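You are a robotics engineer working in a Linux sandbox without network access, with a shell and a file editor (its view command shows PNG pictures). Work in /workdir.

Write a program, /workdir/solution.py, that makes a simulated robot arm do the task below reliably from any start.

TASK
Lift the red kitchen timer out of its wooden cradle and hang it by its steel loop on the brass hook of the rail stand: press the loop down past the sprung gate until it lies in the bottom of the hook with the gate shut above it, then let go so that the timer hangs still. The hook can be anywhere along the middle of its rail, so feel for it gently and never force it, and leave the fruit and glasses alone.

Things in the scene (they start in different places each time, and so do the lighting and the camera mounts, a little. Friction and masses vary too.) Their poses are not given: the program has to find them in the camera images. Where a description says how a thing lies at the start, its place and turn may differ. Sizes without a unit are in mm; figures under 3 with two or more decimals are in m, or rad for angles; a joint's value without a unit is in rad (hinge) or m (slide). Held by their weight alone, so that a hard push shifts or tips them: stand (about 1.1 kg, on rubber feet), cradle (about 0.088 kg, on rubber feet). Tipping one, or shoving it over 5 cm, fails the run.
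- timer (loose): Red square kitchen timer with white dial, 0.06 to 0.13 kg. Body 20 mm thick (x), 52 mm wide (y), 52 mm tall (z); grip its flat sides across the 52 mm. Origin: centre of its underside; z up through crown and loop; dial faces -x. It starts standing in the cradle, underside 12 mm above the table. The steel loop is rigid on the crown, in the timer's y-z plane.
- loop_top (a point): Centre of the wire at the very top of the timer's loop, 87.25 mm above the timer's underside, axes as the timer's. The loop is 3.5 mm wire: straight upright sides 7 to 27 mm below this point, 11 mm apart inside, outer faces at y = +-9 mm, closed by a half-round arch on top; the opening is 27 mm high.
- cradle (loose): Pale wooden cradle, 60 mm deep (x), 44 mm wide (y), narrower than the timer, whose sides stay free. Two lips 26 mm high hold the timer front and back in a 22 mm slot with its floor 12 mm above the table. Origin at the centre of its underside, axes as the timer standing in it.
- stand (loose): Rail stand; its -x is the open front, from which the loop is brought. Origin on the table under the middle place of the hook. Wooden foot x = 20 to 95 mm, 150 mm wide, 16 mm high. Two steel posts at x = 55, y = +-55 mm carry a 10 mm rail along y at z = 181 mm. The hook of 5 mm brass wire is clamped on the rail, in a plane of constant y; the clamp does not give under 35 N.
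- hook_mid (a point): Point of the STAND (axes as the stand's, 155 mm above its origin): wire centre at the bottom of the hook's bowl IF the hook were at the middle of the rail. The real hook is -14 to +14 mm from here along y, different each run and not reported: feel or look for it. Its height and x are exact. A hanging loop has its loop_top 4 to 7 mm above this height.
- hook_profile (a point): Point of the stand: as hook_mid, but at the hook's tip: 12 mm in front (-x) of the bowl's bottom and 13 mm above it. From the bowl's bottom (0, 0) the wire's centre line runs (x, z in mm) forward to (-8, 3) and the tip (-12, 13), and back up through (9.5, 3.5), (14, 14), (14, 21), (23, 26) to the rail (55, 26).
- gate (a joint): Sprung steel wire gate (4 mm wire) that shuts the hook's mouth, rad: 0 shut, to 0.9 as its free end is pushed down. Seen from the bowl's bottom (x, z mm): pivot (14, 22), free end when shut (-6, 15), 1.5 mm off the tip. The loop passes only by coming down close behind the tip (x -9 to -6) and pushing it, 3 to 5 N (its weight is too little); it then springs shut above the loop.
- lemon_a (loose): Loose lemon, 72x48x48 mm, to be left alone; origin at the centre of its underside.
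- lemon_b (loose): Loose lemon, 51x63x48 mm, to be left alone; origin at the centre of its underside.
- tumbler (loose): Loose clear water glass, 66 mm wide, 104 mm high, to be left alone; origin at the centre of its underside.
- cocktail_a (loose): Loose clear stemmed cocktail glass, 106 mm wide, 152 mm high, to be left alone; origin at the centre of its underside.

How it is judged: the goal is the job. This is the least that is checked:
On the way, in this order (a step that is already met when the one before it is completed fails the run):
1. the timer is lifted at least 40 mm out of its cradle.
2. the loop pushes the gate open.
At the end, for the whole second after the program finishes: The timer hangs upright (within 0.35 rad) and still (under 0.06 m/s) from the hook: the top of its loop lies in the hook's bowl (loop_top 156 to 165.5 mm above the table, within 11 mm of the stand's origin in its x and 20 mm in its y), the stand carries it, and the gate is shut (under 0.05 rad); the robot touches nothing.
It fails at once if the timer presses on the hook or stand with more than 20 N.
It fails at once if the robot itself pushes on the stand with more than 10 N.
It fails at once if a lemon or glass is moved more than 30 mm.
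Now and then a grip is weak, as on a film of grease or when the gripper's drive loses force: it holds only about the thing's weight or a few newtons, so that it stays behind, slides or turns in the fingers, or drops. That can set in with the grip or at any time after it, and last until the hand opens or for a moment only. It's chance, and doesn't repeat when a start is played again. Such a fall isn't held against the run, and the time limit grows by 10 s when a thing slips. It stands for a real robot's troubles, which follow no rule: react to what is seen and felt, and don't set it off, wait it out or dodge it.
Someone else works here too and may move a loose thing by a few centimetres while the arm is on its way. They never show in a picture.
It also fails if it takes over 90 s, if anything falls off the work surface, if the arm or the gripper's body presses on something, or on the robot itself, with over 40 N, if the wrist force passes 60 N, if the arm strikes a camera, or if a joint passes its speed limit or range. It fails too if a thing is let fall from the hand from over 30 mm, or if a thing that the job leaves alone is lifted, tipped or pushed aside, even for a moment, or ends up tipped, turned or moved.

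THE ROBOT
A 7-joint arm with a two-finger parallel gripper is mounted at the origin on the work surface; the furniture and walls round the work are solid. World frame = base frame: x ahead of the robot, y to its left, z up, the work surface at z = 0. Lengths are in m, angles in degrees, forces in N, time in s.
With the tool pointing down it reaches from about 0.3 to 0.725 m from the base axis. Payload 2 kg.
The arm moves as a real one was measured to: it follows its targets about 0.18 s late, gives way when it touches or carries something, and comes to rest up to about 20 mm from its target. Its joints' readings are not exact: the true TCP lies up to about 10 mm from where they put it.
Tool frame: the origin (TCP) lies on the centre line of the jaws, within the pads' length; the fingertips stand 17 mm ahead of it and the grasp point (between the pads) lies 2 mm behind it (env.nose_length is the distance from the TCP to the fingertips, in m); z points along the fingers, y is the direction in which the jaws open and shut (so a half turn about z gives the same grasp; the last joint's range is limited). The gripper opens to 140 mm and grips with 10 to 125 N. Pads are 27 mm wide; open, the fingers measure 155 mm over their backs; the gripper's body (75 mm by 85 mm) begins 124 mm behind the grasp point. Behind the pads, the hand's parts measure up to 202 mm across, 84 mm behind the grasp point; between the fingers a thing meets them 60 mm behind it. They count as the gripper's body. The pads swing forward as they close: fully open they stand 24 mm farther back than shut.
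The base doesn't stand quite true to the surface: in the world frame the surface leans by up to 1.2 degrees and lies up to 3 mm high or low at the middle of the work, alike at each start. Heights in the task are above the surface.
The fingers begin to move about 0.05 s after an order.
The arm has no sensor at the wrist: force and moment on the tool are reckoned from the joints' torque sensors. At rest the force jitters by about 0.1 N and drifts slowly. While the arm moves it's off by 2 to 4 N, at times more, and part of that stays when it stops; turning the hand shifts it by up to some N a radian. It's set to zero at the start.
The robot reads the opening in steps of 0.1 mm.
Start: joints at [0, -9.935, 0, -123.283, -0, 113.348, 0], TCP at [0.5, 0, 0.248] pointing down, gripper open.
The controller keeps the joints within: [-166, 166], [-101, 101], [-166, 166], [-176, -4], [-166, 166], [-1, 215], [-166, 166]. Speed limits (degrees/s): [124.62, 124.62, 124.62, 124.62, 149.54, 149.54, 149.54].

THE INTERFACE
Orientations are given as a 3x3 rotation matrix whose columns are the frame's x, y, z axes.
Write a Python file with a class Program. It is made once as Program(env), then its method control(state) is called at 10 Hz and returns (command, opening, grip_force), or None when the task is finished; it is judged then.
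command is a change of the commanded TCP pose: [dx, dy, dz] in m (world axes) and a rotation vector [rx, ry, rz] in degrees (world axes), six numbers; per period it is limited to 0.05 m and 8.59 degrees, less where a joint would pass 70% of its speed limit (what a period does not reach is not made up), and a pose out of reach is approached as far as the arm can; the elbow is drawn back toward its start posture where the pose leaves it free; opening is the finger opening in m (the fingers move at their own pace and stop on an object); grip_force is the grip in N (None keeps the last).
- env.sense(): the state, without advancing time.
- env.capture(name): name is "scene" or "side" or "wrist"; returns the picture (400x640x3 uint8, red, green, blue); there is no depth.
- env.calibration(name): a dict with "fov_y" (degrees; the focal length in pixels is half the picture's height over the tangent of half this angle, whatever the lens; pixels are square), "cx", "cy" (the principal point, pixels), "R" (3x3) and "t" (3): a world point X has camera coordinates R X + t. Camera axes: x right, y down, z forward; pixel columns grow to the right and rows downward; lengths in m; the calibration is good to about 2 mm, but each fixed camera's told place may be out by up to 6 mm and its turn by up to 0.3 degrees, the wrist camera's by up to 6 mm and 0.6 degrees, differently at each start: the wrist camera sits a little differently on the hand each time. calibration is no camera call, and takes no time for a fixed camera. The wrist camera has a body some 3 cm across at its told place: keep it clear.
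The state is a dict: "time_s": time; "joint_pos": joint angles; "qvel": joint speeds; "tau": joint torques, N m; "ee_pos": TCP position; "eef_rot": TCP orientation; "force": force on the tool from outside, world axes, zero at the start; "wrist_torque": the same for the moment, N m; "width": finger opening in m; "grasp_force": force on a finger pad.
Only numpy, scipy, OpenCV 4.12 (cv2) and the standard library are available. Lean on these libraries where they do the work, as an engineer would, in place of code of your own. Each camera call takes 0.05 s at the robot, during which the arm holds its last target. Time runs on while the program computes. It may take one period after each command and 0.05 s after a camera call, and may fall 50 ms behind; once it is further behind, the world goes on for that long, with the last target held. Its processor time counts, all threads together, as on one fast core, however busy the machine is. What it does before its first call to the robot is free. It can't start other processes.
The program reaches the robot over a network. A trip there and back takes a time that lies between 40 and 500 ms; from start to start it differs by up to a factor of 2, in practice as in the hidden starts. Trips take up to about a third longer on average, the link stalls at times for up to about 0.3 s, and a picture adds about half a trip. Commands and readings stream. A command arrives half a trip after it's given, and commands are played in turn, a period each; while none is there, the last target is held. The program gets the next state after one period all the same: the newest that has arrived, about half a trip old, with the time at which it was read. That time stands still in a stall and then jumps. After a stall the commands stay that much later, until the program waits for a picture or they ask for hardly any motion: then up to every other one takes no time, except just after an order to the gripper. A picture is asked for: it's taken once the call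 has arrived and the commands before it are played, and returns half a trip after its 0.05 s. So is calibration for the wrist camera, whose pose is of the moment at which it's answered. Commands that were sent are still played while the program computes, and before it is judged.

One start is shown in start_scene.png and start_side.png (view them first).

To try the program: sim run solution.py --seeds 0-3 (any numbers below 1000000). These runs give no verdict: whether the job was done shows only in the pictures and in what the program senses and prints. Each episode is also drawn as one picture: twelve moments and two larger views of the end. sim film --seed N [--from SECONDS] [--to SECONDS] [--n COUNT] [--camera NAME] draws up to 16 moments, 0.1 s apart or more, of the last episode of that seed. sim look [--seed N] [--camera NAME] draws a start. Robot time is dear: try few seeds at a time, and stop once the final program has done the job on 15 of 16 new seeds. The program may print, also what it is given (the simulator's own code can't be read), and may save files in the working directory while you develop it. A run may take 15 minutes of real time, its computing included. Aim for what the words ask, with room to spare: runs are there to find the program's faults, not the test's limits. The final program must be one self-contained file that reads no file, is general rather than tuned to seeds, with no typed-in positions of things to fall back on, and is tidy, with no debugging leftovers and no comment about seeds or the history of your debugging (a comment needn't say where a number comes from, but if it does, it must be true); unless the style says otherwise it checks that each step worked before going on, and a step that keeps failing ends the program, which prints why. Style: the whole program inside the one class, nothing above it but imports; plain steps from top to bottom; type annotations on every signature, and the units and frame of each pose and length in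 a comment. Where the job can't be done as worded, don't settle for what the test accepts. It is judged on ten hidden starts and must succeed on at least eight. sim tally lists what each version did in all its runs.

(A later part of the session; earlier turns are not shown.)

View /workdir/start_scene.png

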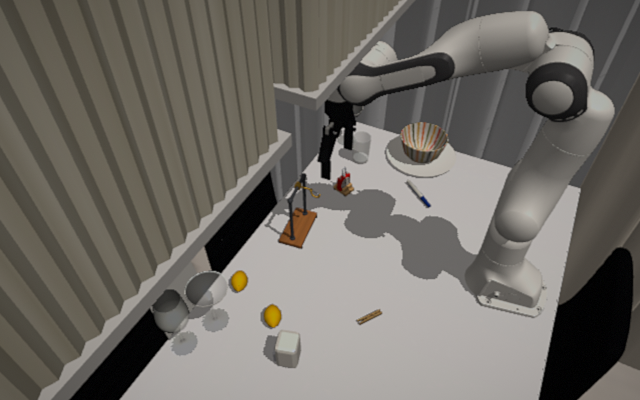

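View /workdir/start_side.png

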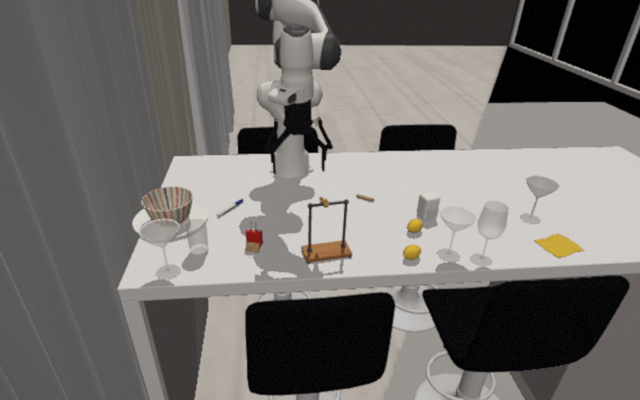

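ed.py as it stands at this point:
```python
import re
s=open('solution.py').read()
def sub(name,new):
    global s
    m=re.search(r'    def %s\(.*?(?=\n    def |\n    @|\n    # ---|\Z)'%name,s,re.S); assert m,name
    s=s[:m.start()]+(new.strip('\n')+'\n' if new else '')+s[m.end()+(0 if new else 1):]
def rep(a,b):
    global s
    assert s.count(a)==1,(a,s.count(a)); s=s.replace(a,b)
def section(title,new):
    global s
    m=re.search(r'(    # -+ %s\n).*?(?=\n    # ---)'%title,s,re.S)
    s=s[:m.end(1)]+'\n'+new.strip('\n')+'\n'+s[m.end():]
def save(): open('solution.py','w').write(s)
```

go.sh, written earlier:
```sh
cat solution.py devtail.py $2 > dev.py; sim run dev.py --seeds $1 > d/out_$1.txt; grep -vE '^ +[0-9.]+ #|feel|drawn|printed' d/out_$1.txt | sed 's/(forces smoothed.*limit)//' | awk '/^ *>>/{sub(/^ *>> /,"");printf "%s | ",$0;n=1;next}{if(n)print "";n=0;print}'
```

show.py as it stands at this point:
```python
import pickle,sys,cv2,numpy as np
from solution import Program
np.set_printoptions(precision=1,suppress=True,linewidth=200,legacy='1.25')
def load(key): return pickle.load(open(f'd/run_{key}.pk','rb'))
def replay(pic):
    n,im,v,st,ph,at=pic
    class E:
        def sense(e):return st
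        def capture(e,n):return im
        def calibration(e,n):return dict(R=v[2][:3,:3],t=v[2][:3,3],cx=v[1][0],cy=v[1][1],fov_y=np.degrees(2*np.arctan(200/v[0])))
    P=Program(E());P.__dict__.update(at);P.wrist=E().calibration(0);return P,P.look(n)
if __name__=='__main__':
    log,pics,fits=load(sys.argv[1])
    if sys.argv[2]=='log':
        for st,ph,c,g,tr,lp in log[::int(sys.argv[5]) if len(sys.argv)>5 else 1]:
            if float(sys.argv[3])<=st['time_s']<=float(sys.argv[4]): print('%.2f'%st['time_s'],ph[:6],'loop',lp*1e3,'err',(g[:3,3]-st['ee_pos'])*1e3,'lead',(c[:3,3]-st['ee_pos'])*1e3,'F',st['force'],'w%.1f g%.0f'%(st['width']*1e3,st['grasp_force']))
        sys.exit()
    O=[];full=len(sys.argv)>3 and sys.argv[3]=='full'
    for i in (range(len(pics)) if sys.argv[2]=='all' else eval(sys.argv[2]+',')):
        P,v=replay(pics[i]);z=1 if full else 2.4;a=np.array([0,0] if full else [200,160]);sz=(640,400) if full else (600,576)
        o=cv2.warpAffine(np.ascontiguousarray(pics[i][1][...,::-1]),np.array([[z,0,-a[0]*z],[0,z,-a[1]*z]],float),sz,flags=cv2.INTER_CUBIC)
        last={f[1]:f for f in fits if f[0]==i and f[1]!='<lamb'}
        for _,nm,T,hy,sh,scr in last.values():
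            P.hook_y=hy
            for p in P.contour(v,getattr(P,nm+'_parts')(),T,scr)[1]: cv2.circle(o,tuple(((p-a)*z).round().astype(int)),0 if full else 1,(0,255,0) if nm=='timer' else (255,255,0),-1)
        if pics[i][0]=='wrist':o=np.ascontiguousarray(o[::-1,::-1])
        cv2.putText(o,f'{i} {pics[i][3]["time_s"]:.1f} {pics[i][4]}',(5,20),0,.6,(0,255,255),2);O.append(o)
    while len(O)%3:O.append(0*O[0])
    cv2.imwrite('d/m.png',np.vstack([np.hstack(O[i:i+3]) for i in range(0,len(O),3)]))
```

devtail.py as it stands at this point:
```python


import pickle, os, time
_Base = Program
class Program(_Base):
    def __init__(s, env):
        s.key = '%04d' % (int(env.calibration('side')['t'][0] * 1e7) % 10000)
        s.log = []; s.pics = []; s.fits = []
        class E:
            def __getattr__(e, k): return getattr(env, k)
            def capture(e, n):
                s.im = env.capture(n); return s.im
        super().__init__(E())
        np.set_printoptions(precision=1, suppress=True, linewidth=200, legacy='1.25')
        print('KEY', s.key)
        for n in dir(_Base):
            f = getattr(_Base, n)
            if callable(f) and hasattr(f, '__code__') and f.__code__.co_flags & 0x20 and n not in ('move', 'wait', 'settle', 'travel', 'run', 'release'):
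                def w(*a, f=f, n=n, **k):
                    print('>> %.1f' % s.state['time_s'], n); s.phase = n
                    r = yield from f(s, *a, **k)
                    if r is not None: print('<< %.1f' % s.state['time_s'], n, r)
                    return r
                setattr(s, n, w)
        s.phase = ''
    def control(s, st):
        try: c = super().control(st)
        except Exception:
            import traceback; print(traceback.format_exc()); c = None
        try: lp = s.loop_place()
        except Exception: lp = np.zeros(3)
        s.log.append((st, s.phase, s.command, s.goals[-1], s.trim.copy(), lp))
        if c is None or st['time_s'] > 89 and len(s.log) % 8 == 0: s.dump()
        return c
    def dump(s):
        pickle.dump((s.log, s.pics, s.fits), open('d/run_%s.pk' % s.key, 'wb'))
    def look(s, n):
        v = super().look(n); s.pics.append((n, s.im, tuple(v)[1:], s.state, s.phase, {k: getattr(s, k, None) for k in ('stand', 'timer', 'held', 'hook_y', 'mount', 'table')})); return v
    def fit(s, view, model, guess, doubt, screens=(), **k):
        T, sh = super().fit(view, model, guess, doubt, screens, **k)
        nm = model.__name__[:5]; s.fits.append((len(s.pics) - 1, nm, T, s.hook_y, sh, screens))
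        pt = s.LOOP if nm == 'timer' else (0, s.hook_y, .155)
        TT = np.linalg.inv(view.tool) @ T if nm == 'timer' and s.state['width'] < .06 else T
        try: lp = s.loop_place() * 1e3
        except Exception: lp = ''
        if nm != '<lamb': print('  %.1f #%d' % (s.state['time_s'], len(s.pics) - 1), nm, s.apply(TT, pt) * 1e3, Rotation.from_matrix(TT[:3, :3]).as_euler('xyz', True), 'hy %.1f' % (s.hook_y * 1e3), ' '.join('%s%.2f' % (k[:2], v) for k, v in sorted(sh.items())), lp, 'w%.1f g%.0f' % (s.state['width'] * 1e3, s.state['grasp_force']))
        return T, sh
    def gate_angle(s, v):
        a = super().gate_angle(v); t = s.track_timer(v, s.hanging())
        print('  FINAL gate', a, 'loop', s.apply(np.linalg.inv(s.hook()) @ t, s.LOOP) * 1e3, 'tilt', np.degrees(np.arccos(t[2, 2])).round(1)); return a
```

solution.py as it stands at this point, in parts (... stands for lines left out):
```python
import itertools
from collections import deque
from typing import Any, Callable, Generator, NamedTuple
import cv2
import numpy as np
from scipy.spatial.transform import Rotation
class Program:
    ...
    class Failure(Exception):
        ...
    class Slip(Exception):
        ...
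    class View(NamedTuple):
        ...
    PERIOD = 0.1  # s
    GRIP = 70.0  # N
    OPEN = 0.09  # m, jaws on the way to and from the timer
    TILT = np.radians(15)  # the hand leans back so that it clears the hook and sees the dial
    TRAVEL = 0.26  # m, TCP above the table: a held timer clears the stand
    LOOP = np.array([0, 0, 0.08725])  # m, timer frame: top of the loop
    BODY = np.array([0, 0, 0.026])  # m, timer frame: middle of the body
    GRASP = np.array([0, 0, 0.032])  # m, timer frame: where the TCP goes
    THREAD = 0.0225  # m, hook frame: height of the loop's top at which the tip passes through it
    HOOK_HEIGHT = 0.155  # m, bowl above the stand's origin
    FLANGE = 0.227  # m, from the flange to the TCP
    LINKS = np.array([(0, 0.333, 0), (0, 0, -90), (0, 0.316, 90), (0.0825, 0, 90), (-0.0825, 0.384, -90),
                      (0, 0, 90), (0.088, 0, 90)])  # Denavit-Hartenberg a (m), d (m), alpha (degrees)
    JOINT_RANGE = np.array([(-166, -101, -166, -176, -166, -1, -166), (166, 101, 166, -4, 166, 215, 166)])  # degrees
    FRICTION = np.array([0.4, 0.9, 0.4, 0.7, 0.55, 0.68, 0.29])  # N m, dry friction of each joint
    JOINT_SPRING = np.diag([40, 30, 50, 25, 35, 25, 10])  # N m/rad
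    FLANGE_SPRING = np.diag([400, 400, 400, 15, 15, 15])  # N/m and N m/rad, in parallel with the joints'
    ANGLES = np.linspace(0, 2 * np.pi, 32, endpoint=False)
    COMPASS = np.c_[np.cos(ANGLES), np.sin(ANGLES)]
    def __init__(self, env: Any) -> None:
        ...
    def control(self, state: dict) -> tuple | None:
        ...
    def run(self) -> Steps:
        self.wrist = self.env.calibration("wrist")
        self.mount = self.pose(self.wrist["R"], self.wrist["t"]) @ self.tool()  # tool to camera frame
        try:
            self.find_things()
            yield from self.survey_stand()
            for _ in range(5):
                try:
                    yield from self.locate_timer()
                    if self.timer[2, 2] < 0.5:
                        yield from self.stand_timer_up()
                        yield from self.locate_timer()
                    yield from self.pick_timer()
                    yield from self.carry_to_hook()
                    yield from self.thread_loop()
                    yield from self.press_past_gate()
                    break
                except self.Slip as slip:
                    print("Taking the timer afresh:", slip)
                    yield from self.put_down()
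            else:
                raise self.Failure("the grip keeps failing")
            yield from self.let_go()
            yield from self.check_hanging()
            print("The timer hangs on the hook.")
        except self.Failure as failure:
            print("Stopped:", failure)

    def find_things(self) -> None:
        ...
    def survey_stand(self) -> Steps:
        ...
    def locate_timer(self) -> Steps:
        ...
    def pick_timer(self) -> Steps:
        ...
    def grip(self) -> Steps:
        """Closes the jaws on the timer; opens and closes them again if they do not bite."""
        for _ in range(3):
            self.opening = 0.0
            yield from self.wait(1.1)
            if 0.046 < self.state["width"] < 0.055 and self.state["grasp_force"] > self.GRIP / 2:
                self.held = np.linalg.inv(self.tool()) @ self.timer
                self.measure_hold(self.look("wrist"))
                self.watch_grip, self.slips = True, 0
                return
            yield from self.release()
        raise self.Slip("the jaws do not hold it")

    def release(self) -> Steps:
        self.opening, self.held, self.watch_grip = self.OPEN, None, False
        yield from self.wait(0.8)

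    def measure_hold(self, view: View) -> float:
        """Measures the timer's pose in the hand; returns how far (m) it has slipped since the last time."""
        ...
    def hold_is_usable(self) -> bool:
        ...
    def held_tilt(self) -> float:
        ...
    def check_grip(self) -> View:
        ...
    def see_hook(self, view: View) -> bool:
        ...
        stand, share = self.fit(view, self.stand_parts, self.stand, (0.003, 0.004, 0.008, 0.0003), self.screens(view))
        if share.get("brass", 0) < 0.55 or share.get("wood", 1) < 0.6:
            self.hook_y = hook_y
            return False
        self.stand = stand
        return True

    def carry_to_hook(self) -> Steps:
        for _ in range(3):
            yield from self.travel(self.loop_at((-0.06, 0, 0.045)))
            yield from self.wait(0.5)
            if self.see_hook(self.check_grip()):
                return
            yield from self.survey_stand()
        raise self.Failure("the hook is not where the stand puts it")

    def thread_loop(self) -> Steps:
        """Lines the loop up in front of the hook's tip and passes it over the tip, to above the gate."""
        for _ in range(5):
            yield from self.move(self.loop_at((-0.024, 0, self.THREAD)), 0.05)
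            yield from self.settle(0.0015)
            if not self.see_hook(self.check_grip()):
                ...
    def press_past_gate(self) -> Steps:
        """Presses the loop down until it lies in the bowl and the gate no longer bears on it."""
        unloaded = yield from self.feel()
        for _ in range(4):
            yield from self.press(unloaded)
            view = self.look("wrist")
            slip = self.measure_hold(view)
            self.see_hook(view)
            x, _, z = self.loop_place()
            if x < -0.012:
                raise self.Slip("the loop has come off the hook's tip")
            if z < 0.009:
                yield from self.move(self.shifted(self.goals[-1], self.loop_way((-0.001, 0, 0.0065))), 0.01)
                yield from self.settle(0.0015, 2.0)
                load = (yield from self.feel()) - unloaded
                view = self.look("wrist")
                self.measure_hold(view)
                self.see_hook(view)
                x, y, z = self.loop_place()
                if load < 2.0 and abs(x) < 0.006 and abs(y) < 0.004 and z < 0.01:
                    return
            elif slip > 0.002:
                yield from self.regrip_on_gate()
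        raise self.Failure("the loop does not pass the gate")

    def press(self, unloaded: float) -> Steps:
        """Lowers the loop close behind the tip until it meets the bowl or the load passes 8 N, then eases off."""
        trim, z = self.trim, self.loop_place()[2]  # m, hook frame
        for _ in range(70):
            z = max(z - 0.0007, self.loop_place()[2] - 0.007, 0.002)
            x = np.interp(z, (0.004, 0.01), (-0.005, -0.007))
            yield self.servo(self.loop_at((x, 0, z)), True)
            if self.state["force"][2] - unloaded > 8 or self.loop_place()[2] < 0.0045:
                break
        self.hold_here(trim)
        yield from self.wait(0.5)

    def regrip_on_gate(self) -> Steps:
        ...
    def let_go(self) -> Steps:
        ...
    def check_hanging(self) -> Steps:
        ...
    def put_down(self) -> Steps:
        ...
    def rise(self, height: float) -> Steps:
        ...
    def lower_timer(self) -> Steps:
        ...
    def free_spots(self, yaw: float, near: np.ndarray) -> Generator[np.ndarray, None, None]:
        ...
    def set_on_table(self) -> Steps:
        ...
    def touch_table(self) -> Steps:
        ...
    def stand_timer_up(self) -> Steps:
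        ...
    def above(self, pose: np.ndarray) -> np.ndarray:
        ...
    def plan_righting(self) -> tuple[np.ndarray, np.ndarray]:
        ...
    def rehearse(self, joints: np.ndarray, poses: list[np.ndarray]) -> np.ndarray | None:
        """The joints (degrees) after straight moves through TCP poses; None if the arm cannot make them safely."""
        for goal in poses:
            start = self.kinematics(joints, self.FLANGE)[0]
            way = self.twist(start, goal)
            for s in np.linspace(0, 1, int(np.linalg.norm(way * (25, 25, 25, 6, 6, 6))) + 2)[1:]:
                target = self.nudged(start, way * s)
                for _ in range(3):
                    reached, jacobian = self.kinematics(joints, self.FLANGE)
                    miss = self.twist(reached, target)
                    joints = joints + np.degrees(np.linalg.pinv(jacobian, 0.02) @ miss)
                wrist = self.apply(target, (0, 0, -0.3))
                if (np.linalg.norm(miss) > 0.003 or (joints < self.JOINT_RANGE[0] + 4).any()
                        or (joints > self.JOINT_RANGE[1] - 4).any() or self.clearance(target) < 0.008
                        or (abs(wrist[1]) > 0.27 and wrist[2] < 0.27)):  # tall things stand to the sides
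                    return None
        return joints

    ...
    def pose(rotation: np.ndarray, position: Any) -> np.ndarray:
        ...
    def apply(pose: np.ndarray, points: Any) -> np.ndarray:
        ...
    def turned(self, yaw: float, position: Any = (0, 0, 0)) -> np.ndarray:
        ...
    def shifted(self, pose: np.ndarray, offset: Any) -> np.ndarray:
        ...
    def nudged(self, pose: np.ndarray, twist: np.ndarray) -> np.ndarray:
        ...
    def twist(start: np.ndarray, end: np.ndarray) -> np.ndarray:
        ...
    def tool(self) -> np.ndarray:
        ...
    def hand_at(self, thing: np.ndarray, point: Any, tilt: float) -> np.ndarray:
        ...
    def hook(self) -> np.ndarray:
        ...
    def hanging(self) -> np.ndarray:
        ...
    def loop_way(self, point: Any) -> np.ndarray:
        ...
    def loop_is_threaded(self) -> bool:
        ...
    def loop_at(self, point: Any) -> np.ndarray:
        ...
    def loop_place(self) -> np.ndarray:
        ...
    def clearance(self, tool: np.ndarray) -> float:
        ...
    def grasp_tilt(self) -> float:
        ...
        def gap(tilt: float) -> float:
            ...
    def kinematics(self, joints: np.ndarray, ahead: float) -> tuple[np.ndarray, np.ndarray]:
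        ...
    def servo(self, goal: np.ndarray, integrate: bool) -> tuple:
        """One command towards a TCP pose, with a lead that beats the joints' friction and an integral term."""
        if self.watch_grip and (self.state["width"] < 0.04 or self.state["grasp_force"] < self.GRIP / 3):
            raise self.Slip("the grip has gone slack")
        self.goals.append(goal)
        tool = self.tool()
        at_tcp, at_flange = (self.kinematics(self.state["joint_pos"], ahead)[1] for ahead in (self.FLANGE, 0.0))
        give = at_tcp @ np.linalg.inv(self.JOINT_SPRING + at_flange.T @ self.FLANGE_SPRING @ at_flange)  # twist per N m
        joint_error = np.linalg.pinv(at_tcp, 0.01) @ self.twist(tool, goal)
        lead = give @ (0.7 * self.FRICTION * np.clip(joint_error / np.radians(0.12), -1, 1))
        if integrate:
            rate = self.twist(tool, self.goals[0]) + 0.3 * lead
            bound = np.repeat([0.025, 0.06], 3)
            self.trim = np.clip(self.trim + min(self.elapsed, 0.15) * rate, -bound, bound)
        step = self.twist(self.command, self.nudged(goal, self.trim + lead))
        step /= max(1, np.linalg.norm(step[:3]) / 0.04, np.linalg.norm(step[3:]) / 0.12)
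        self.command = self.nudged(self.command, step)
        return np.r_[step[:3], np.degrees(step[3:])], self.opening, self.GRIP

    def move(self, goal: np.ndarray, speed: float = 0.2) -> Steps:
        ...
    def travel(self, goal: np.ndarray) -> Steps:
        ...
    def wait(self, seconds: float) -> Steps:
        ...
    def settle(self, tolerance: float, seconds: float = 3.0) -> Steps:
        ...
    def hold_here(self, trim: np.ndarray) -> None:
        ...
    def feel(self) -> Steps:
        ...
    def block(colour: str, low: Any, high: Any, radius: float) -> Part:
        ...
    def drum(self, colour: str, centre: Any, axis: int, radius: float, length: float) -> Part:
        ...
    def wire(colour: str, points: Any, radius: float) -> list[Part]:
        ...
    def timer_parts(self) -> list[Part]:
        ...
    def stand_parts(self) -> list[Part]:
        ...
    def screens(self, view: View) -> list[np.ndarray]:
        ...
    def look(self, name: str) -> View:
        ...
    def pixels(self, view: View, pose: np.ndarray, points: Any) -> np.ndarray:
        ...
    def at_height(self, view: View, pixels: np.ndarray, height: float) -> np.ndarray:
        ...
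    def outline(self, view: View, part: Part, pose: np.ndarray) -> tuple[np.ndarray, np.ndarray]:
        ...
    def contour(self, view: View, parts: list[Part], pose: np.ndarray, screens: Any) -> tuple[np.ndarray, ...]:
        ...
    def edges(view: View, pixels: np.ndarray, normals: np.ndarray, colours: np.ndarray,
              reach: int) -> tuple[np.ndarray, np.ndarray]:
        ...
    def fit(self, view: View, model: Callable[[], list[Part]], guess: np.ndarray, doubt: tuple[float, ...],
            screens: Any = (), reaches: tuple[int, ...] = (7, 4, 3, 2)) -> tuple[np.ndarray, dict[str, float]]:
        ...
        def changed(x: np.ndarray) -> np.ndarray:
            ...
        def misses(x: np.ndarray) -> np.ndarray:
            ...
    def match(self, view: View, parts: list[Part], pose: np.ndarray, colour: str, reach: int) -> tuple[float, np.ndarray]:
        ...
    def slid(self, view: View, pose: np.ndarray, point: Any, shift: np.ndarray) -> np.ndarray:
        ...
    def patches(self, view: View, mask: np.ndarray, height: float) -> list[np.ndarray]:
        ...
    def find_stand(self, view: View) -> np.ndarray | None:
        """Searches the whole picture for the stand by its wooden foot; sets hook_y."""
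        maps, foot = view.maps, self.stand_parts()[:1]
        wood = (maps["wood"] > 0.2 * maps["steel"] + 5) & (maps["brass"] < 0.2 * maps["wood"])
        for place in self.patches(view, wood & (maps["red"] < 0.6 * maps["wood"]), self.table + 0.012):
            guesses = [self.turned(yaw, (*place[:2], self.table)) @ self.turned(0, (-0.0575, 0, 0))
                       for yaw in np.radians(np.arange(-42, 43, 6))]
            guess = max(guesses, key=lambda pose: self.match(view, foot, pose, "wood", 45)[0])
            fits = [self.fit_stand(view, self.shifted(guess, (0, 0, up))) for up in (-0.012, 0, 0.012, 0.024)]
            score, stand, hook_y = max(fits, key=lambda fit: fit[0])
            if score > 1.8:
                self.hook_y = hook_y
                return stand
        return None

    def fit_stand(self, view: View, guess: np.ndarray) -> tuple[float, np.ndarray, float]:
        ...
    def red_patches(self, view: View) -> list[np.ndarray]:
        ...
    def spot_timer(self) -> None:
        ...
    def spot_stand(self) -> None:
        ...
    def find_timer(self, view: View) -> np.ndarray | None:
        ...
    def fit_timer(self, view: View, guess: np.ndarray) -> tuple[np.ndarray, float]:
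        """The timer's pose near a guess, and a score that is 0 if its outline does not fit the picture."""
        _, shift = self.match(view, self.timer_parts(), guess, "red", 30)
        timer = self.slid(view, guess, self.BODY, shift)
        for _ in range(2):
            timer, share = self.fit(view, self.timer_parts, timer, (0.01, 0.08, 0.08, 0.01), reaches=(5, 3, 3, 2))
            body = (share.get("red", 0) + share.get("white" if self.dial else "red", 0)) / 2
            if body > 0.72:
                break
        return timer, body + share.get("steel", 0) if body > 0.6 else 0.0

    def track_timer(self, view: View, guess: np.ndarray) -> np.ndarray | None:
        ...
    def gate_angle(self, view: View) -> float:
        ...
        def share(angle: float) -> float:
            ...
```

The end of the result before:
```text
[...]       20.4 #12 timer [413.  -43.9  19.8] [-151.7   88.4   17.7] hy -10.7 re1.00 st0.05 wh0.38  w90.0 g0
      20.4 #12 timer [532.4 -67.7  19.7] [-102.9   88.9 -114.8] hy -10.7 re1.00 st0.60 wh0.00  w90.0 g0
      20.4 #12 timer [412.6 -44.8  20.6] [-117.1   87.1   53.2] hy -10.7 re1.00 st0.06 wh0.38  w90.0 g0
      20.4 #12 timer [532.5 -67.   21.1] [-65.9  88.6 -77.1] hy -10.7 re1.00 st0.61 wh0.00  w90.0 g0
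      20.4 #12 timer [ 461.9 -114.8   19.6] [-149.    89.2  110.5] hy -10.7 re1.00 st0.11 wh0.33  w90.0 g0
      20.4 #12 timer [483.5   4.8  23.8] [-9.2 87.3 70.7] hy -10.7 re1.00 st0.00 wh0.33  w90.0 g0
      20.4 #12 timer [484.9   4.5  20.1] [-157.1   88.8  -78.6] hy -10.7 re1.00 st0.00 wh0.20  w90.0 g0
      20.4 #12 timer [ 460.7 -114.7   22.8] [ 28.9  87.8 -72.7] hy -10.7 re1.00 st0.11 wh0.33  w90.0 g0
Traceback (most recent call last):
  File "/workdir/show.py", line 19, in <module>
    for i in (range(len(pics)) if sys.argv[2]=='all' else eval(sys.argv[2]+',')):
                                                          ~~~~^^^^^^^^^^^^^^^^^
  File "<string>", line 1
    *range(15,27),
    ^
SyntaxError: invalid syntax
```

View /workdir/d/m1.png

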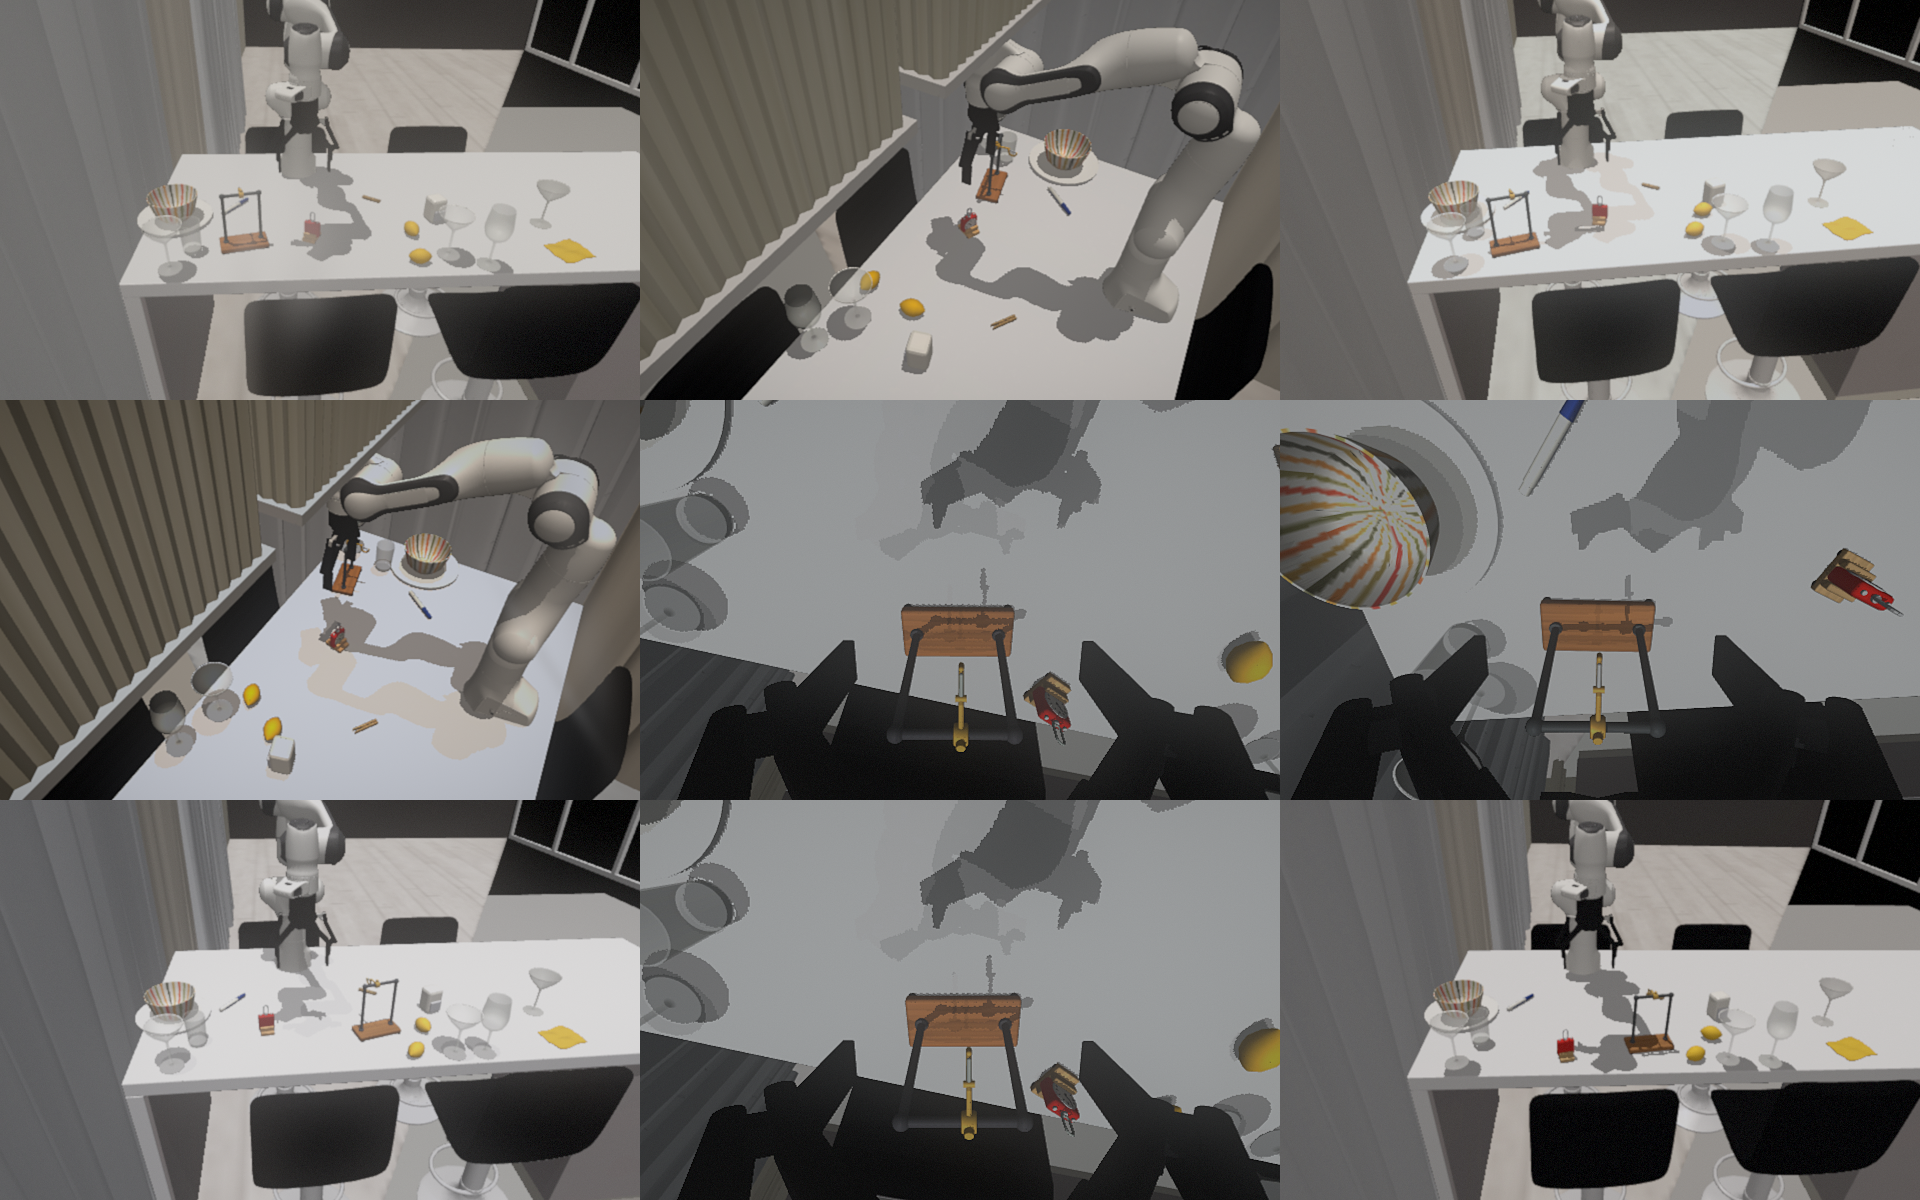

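```bash
cd /workdir; sed -i "s/eval(sys.argv\[2\]+',')/eval('['+sys.argv[2]+']')/" show.py; python3 show.py 7560 "*range(19,28)" full
cat > plan.py <<'E'
from show import *
import time
from scipy.spatial.transform import Rotation
for key in ('5839','7810'):
    log,pics,fits=load(key);P,v=replay(pics[-1]);P.cradle=pics[3][5]['timer'][:3,3];P.timer=P.find_timer(v)
    print(P.stand[:3,3]*1e3,P.timer[:3,3]*1e3,P.timer[:3,2],P.dial)
    try: print(P.plan_righting())
    except Exception as e: print(e)
E
python3 plan.py
```

View /workdir/d/m.png

```text
[ 477.6 -209.7   15. ] [446.9 -49.9  20.3] [ 1.  -0.2  0. ] False
the timer has fallen where the arm cannot stand it up
[611.5  92.3  15.5] [ 583.2 -192.6   26.7] [ 0.4 -0.9  0. ] True
the timer has fallen where the arm cannot stand it up
```

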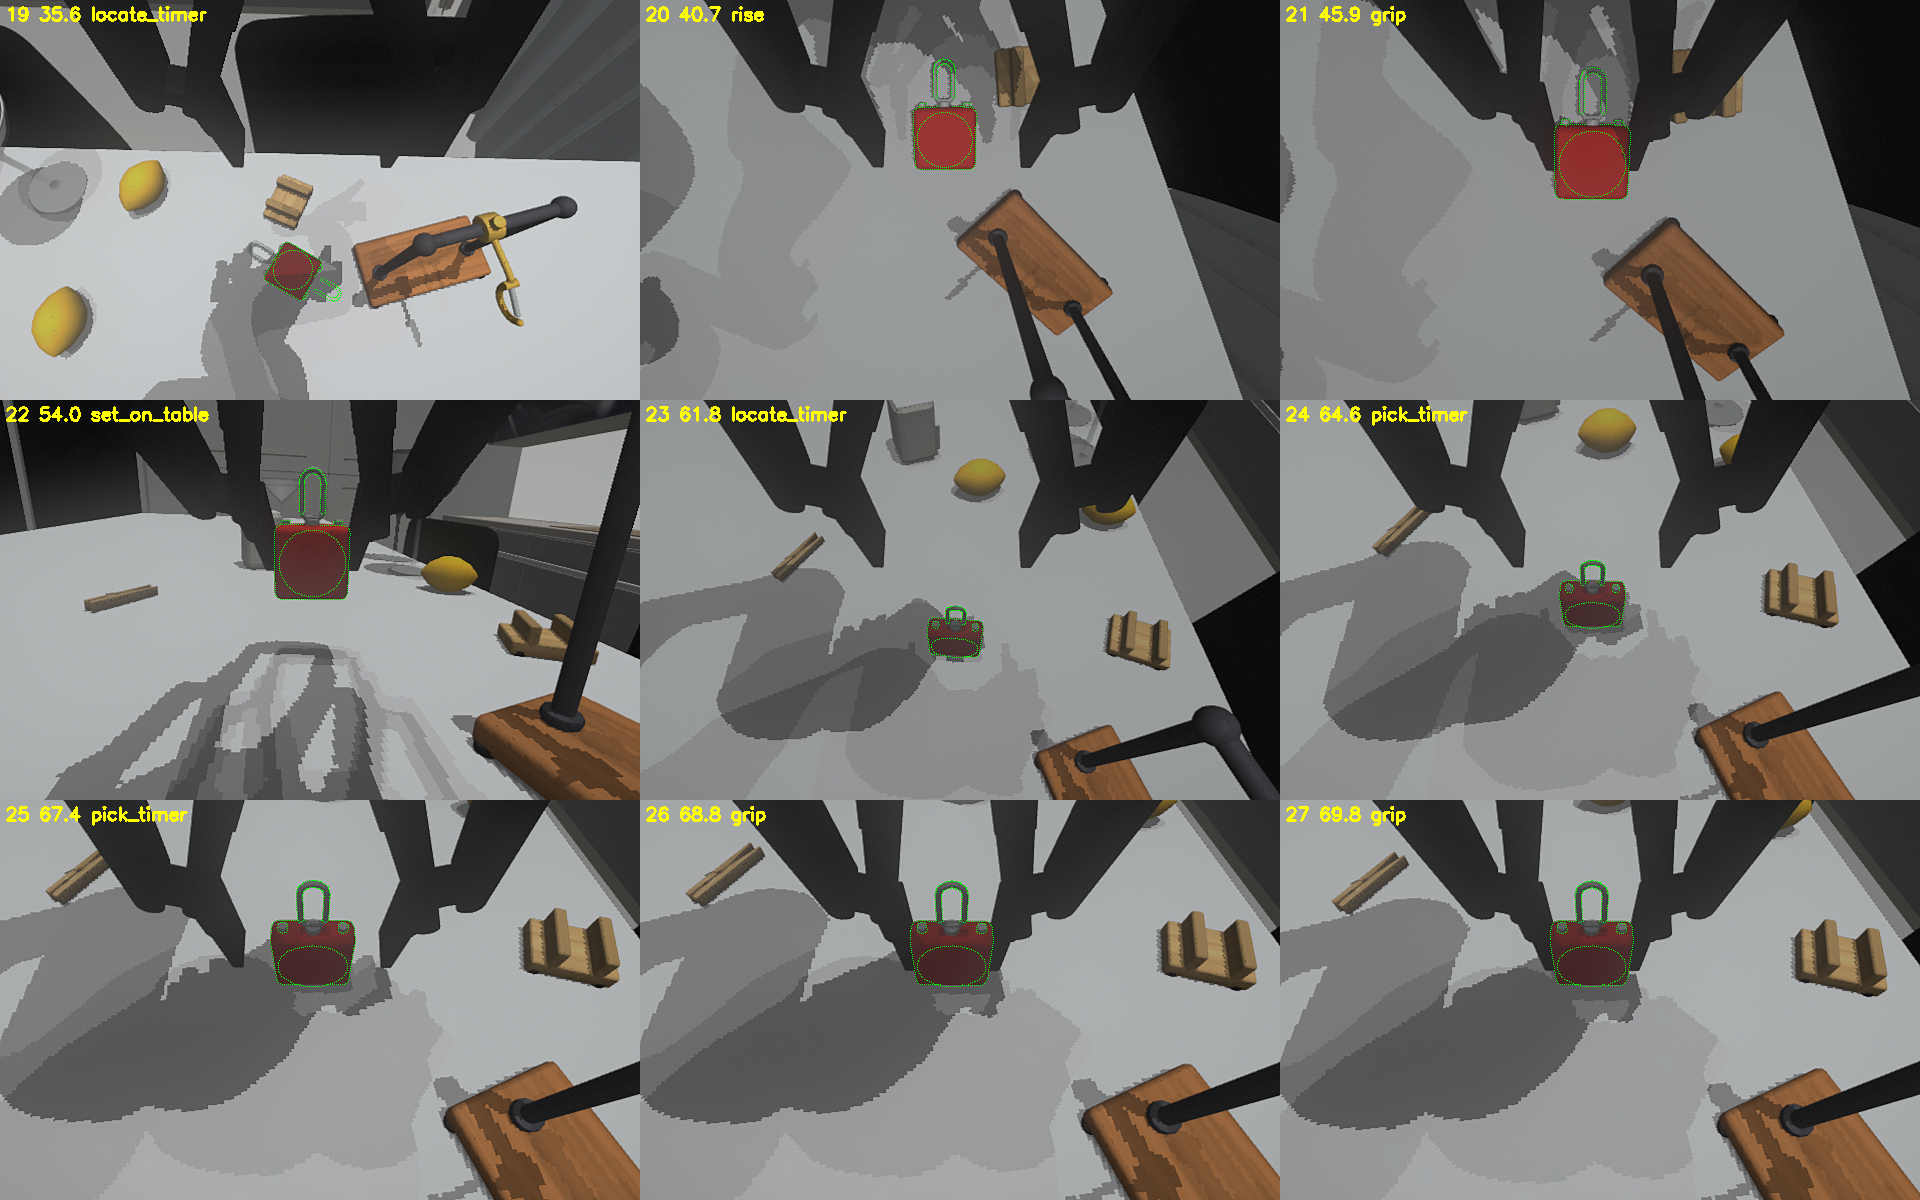

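```bash
cd /workdir; cat > plan.py <<'E'
from show import *
import time,collections,inspect,textwrap,solution
from scipy.spatial.transform import Rotation
from multiprocessing import Pool
src=textwrap.dedent(inspect.getsource(Program.rehearse)).replace("return None","self.why[(len(poses),'miss' if np.linalg.norm(miss)>.003 else 'gap' if self.clearance(target)<.008 else 'j%s'%(np.where((joints<self.JOINT_RANGE[0]+4)|(joints>self.JOINT_RANGE[1]-4))[0]+1))]+=1;return None")
ns=dict(vars(solution));exec(src,ns);Program.rehearse=ns['rehearse']
data={k:load(k)[1] for k in ('5839','7810')}
def one(i):
    g=np.random.default_rng(i);pics=data[('5839','7810')[i%2]];P,v=replay(pics[-1]);P.cradle=pics[3][5]['timer'][:3,3];P.why=collections.Counter()
    if i<2:P.timer=P.find_timer(v)
    else:
        a=g.uniform(.1,.9);p=a*P.cradle+(1-a)*(P.stand[:3,3]-(.07,0,0))+g.normal(0,.03,3);p[2]=P.table
        P.timer=P.turned(g.uniform(0,6.28),p)@P.pose(Rotation.from_euler("y", np.pi / 2).as_matrix(), (-0.026, 0, 0.01))
    t=time.time()
    try: gr,sp=P.plan_righting();r='ok %d'%np.degrees(np.arccos(-gr[2,2]))
    except P.Failure: r=dict(P.why)
    return P.timer[:2,3]*1e3,round(np.degrees(np.arctan2(P.timer[1,2],P.timer[0,2]))),round(time.time()-t,1),r
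for r in Pool(4).map(one,range(40)):print(*r)
E
OMP_NUM_THREADS=1 python3 plan.py
```

```text
[446.9 -49.9] -11 0.1 {(4, 'gap'): 3, (4, 'j[7]'): 3}
[ 583.2 -192.6] -67 0.1 {(4, 'miss'): 6}
[448.9 -87.4] -144 0.1 ok 55
[460.7  46.6] 34 0.1 {(4, 'gap'): 3, (4, 'j[7]'): 3}
[521.9 186.3] -141 0.1 ok 55
[ 554.6 -116.7] 19 0.1 ok 61
[534.5 -58.4] -117 0.1 {(4, 'gap'): 6}
[620.9 -96.3] 108 0.1 {(4, 'gap'): 6}
[391.8 -91.9] -47 0.1 {(4, 'gap'): 3, (4, 'j[7]'): 3}
[ 637.1 -138.5] -102 0.1 ok 55
[512.2 102.8] -175 0.1 {(4, 'miss'): 4, (4, 'j[7]'): 1, (4, 'j[4]'): 1}
[587.8  55.6] 53 0.1 {(4, 'miss'): 4, (4, 'gap'): 2}
[489.2 -92.4] 126 0.1 ok 55
[508.4 -96.4] 28 0.1 {(4, 'gap'): 6}
[483.5  58.5] -129 0.1 ok 55
[ 656.4 -109. ] -154 0.1 ok 55
[509.6  53.1] -136 0.1 ok 55
[ 626.6 -150.5] 77 0.1 {(4, 'gap'): 6}
[396.9 -22.6] -11 0.1 ok 55
[626.3 -32.5] 112 0.1 {(4, 'gap'): 6}
[503.2 -56.8] 147 0.1 ok 55
[ 679.9 -130.3] -133 0.1 ok 55
[ 442.3 -103.6] 165 0.1 {(4, 'j[4]'): 5, (4, 'miss'): 1}
[631. -58.] -125 0.1 ok 55
[484.1 -93.8] -157 0.1 {(4, 'gap'): 6}
[539.1  16.7] 1 0.1 {(4, 'miss'): 4, (4, 'gap'): 1, (4, 'j[7]'): 1}
[364.4  39.4] -67 0.1 ok 61
[609.6 -38.5] -25 0.1 {(4, 'miss'): 6}
[477.6  77. ] 18 0.1 ok 55
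[539.6  32.1] 46 0.1 {(4, 'gap'): 4, (4, 'miss'): 2}
[ 458.2 -101.9] -78 0.1 {(4, 'gap'): 6}
[646.4 -79.5] -116 0.1 ok 55
[466.8 -98.4] -113 0.1 {(4, 'gap'): 6}
[594.    5.7] -148 0.1 ok 55
[407.7 -95.3] 174 0.1 {(4, 'j[4]'): 6}
[581.8  15.9] 35 0.1 {(4, 'miss'): 6}
[438.1 -99.5] -114 0.1 {(4, 'gap'): 6}
[ 607.6 -142.8] 115 0.0 ok 55
[455.3   9.4] -60 0.1 {(4, 'gap'): 6}
[625.3 -19.9] -152 0.1 ok 55
```

```bash
cd /workdir; python3 - <<'E'
from ed import *
rep('''            if 0.046 < self.state["width"] < 0.055 and self.state["grasp_force"] > self.GRIP / 2:''','''            if self.grip_is_firm():''')
rep('''if self.watch_grip and (self.state["width"] < 0.04 or self.state["grasp_force"] < self.GRIP / 3):''','''if self.watch_grip and not self.grip_is_firm():''')
rep('''    def release(''','''    def grip_is_firm(self) -> bool:
        return 0.045 < self.state["width"] < 0.055 and self.state["grasp_force"] > 0.7 * self.GRIP

    def release(''')
rep('''            if self.state["force"][2] - unloaded > 8 or self.loop_place()[2] < 0.0045:''','''            if self.state["force"][2] - unloaded > 8 or self.loop_place()[2] < 0.0045 or not self.grip_is_firm():''')
rep("            elif slip > 0.002:","            elif slip > 0.002 or not self.grip_is_firm():")
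rep('''            body = (share.get("red", 0) + share.get("white" if self.dial else "red", 0)) / 2
            if body > 0.72:
                break
        return timer, body + share.get("steel", 0) if body > 0.6 else 0.0''','''            body = min(share.get("red", 0), share.get("white", 0) if self.dial else 1)
            if body > 0.7:
                break
        return timer, share["red"] + share.get("steel", 0) if body > 0.5 else 0.0''')
rep("(-0.06, 0, 0.045)","(-0.068, 0, 0.05)")
save()
E
python3 - <<'E'
from show import *
import glob
for f in sorted(glob.glob('d/run_*')):
    log=pickle.load(open(f,'rb'))[0];g=[l[0]['grasp_force'] for l in log if l[1] in('carry_to_hook','thread_loop','press')]
    w=[round(l[0]['grasp_force']) for a,l in zip(log,log[1:]) if .05<l[0]['width']<.0525 and abs(a[0]['grasp_force']-l[0]['grasp_force'])<1 and l[0]['grasp_force']<60]
    if g:print(f,round(min(g)),round(max(g)),set(w))
E
cat > inj_loose.py <<'E'
    def control(s, st):
        on = getattr(s, 'on', 0)
        if on == 0 and s.phase == WHEN: on = s.on = 1
        if on == 1 and s.opening > .05: on = s.on = 2
        if on == 1 and SPOOF: st = dict(st, grasp_force=70.)
        c = s.control0(st)
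        return (c[0], LOOSE, c[2]) if c is not None and on == 1 and s.opening < .05 else c
    def grip_is_firm(s): return (getattr(s, 'on', 0) == 1 and SPOOF and s.state['width'] > .045) or super().grip_is_firm()
E
sed -i 's/    def control(s, st):/    def control(s, st): return s.control0(st)\n    def control0(s, st):/' devtail.py
(cat inj_loose.py; echo "WHEN,SPOOF,LOOSE='press',1,.0519") > inj_a.py;  sh go.sh 14-15 inj_a.py; grep -A14 '>> .* press$' d/out_14-15.txt | cut -c1-140| head -50
```

```text
d/run_1102.pk 74 75 {11}
d/run_1138.pk 70 70 set()
d/run_1279.pk 70 70 set()
d/run_2163.pk 70 70 set()
d/run_2742.pk 71 71 set()
d/run_2853.pk 71 73 {2, 5}
d/run_3544.pk 70 70 set()
d/run_3771.pk 71 72 set()
d/run_5839.pk 0 72 set()
d/run_5995.pk 71 71 set()
d/run_6074.pk 70 70 set()
d/run_7194.pk 71 71 {29}
d/run_7560.pk 0 73 set()
d/run_7810.pk 0 71 set()
d/run_7936.pk 71 71 set()
d/run_8057.pk 70 73 set()
seed 14: ran (34.13 s, 0.58 s of it while the program computed)
  peaks : {'wrist_N': 4.45, 'joint_speed': 0.46}
    KEY 6781
0.6 survey_stand | 3.5 locate_timer | 6.9 pick_timer | 10.6 grip | 14.2 carry_to_hook | 18.0 thread_loop | 22.7 press_past_gate | 23.0 press | 28.2 let_go | 31.2 check_hanging | 
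      FINAL gate 0.0 loop [0.4 0.1 4.3] tilt 0.4
    The timer hangs on the hook.
seed 15: ran (34.15 s, 0.62 s of it while the program computed)
  peaks : {'wrist_N': 5.19, 'joint_speed': 0.47}
    KEY 6640
0.5 survey_stand | 3.5 locate_timer | 6.2 pick_timer | 10.7 grip | 14.4 carry_to_hook | 16.7 thread_loop | 23.1 press_past_gate | 23.4 press | 28.4 let_go | 31.3 check_hanging | 
      FINAL gate 0.5 loop [0.6 0.  4.2] tilt 0.6
    Stopped: the gate stands open
2 run
    >> 23.0 press
      26.7 #13 timer [ 13.5  -2.6 -54.1] [179.7 -14.4   0.2] hy 4.0 re0.94 st0.81 wh0.99 [-1.7  0.4  3.6] w51.9 g2
      26.7 #13 stand [518.9 195.4 167. ] [0.1 0.7 6.7] hy 4.0 br0.95 wo1.00 [-4.8  0.2  5.9] w51.9 g2
    >> 27.7 feel
    << 28.0 feel -1.6241948428500823
      28.2 #14 timer [ 13.5  -2.6 -54.1] [179.7 -14.4   0.3] hy 4.0 re0.95 st0.81 wh0.97 [-0.2  0.2  6.7] w51.9 g2
      28.2 #14 stand [518.8 195.2 167.2] [0.1 0.6 6.7] hy 4.0 br0.96 st1.00 wo1.00 [-0.2  0.2  6.7] w51.9 g2
    >> 28.2 let_go
    >> 31.2 check_hanging
      31.9 #15 stand [517.5 195.6 167.3] [0.1 0.4 6.7] hy 4.0 br0.86 st0.83 wo0.93  w140.0 g0
      31.9 #15 timer [517.9 195.6 171.8] [0.  0.2 6.4] hy 4.0 re0.85 st0.52 wh0.95  w140.0 g0
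      32.7 #16 stand [517.4 196.1 167.3] [0.  0.5 6.7] hy 4.1 br0.84 st0.83 wo0.93  w140.0 g0
      32.7 #16 timer [517.9 196.2 171.6] [-0.2  0.4  6.4] hy 4.1 re0.85 st0.48 wh0.99  w140.0 g0
      32.7 #16 timer [517.9 196.2 171.6] [-0.2  0.4  6.4] hy 4.1 re0.85 st0.48 wh0.99  w140.0 g0
      FINAL gate 0.0 loop [0.4 0.1 4.3] tilt 0.4
--
    >> 23.4 press
      26.8 #14 timer [ 12.2   4.2 -54.7] [179.8 -15.4   0.2] hy 1.6 re0.94 st0.81 wh1.00 [-2.9 -0.3  3.7] w51.9 g2
      26.8 #14 stand [ 479.8 -212.5  169.8] [-0.5  0.  -6. ] hy 1.6 br0.52 wo1.00 [-4.3 -0.2  5.5] w51.9 g2
    >> 27.8 feel
    << 28.1 feel 0.971658007760721
      28.4 #15 timer [ 12.2   4.2 -54.6] [179.7 -15.4   0.2] hy 1.6 re0.95 st0.81 wh0.99 [-0.3 -0.6  6.6] w51.9 g2
      28.4 #15 stand [ 479.9 -212.2  169.7] [-0.5  0.  -6. ] hy 1.6 br0.70 st1.00 wo1.00 [-0.2 -0.6  6.5] w51.9 g2
    >> 28.4 let_go
    >> 31.3 check_hanging
      32.0 #16 stand [ 477.3 -212.4  171.4] [-0.9 -0.1 -6.1] hy 1.4 br0.73 st0.84 wo0.98  w140.0 g0
      32.0 #16 timer [ 478.  -212.4  175.5] [-0.7 -0.3 -5.2] hy 1.4 re0.83 st0.66 wh0.99  w140.0 g0
      32.7 #17 stand [ 477.3 -212.7  171.5] [-0.9 -0.1 -6.1] hy 1.3 br0.73 st0.84 wo0.98  w140.0 g0
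      32.7 #17 timer [ 477.9 -212.7  175.7] [-0.5 -0.3 -5. ] hy 1.3 re0.80 st0.67 wh0.99  w140.0 g0
      32.7 #17 timer [ 477.9 -212.7  175.7] [-0.5 -0.3 -5. ] hy 1.3 re0.80 st0.67 wh0.99  w140.0 g0
      FINAL gate 0.5 loop [0.6 0.  4.2] tilt 0.6
```

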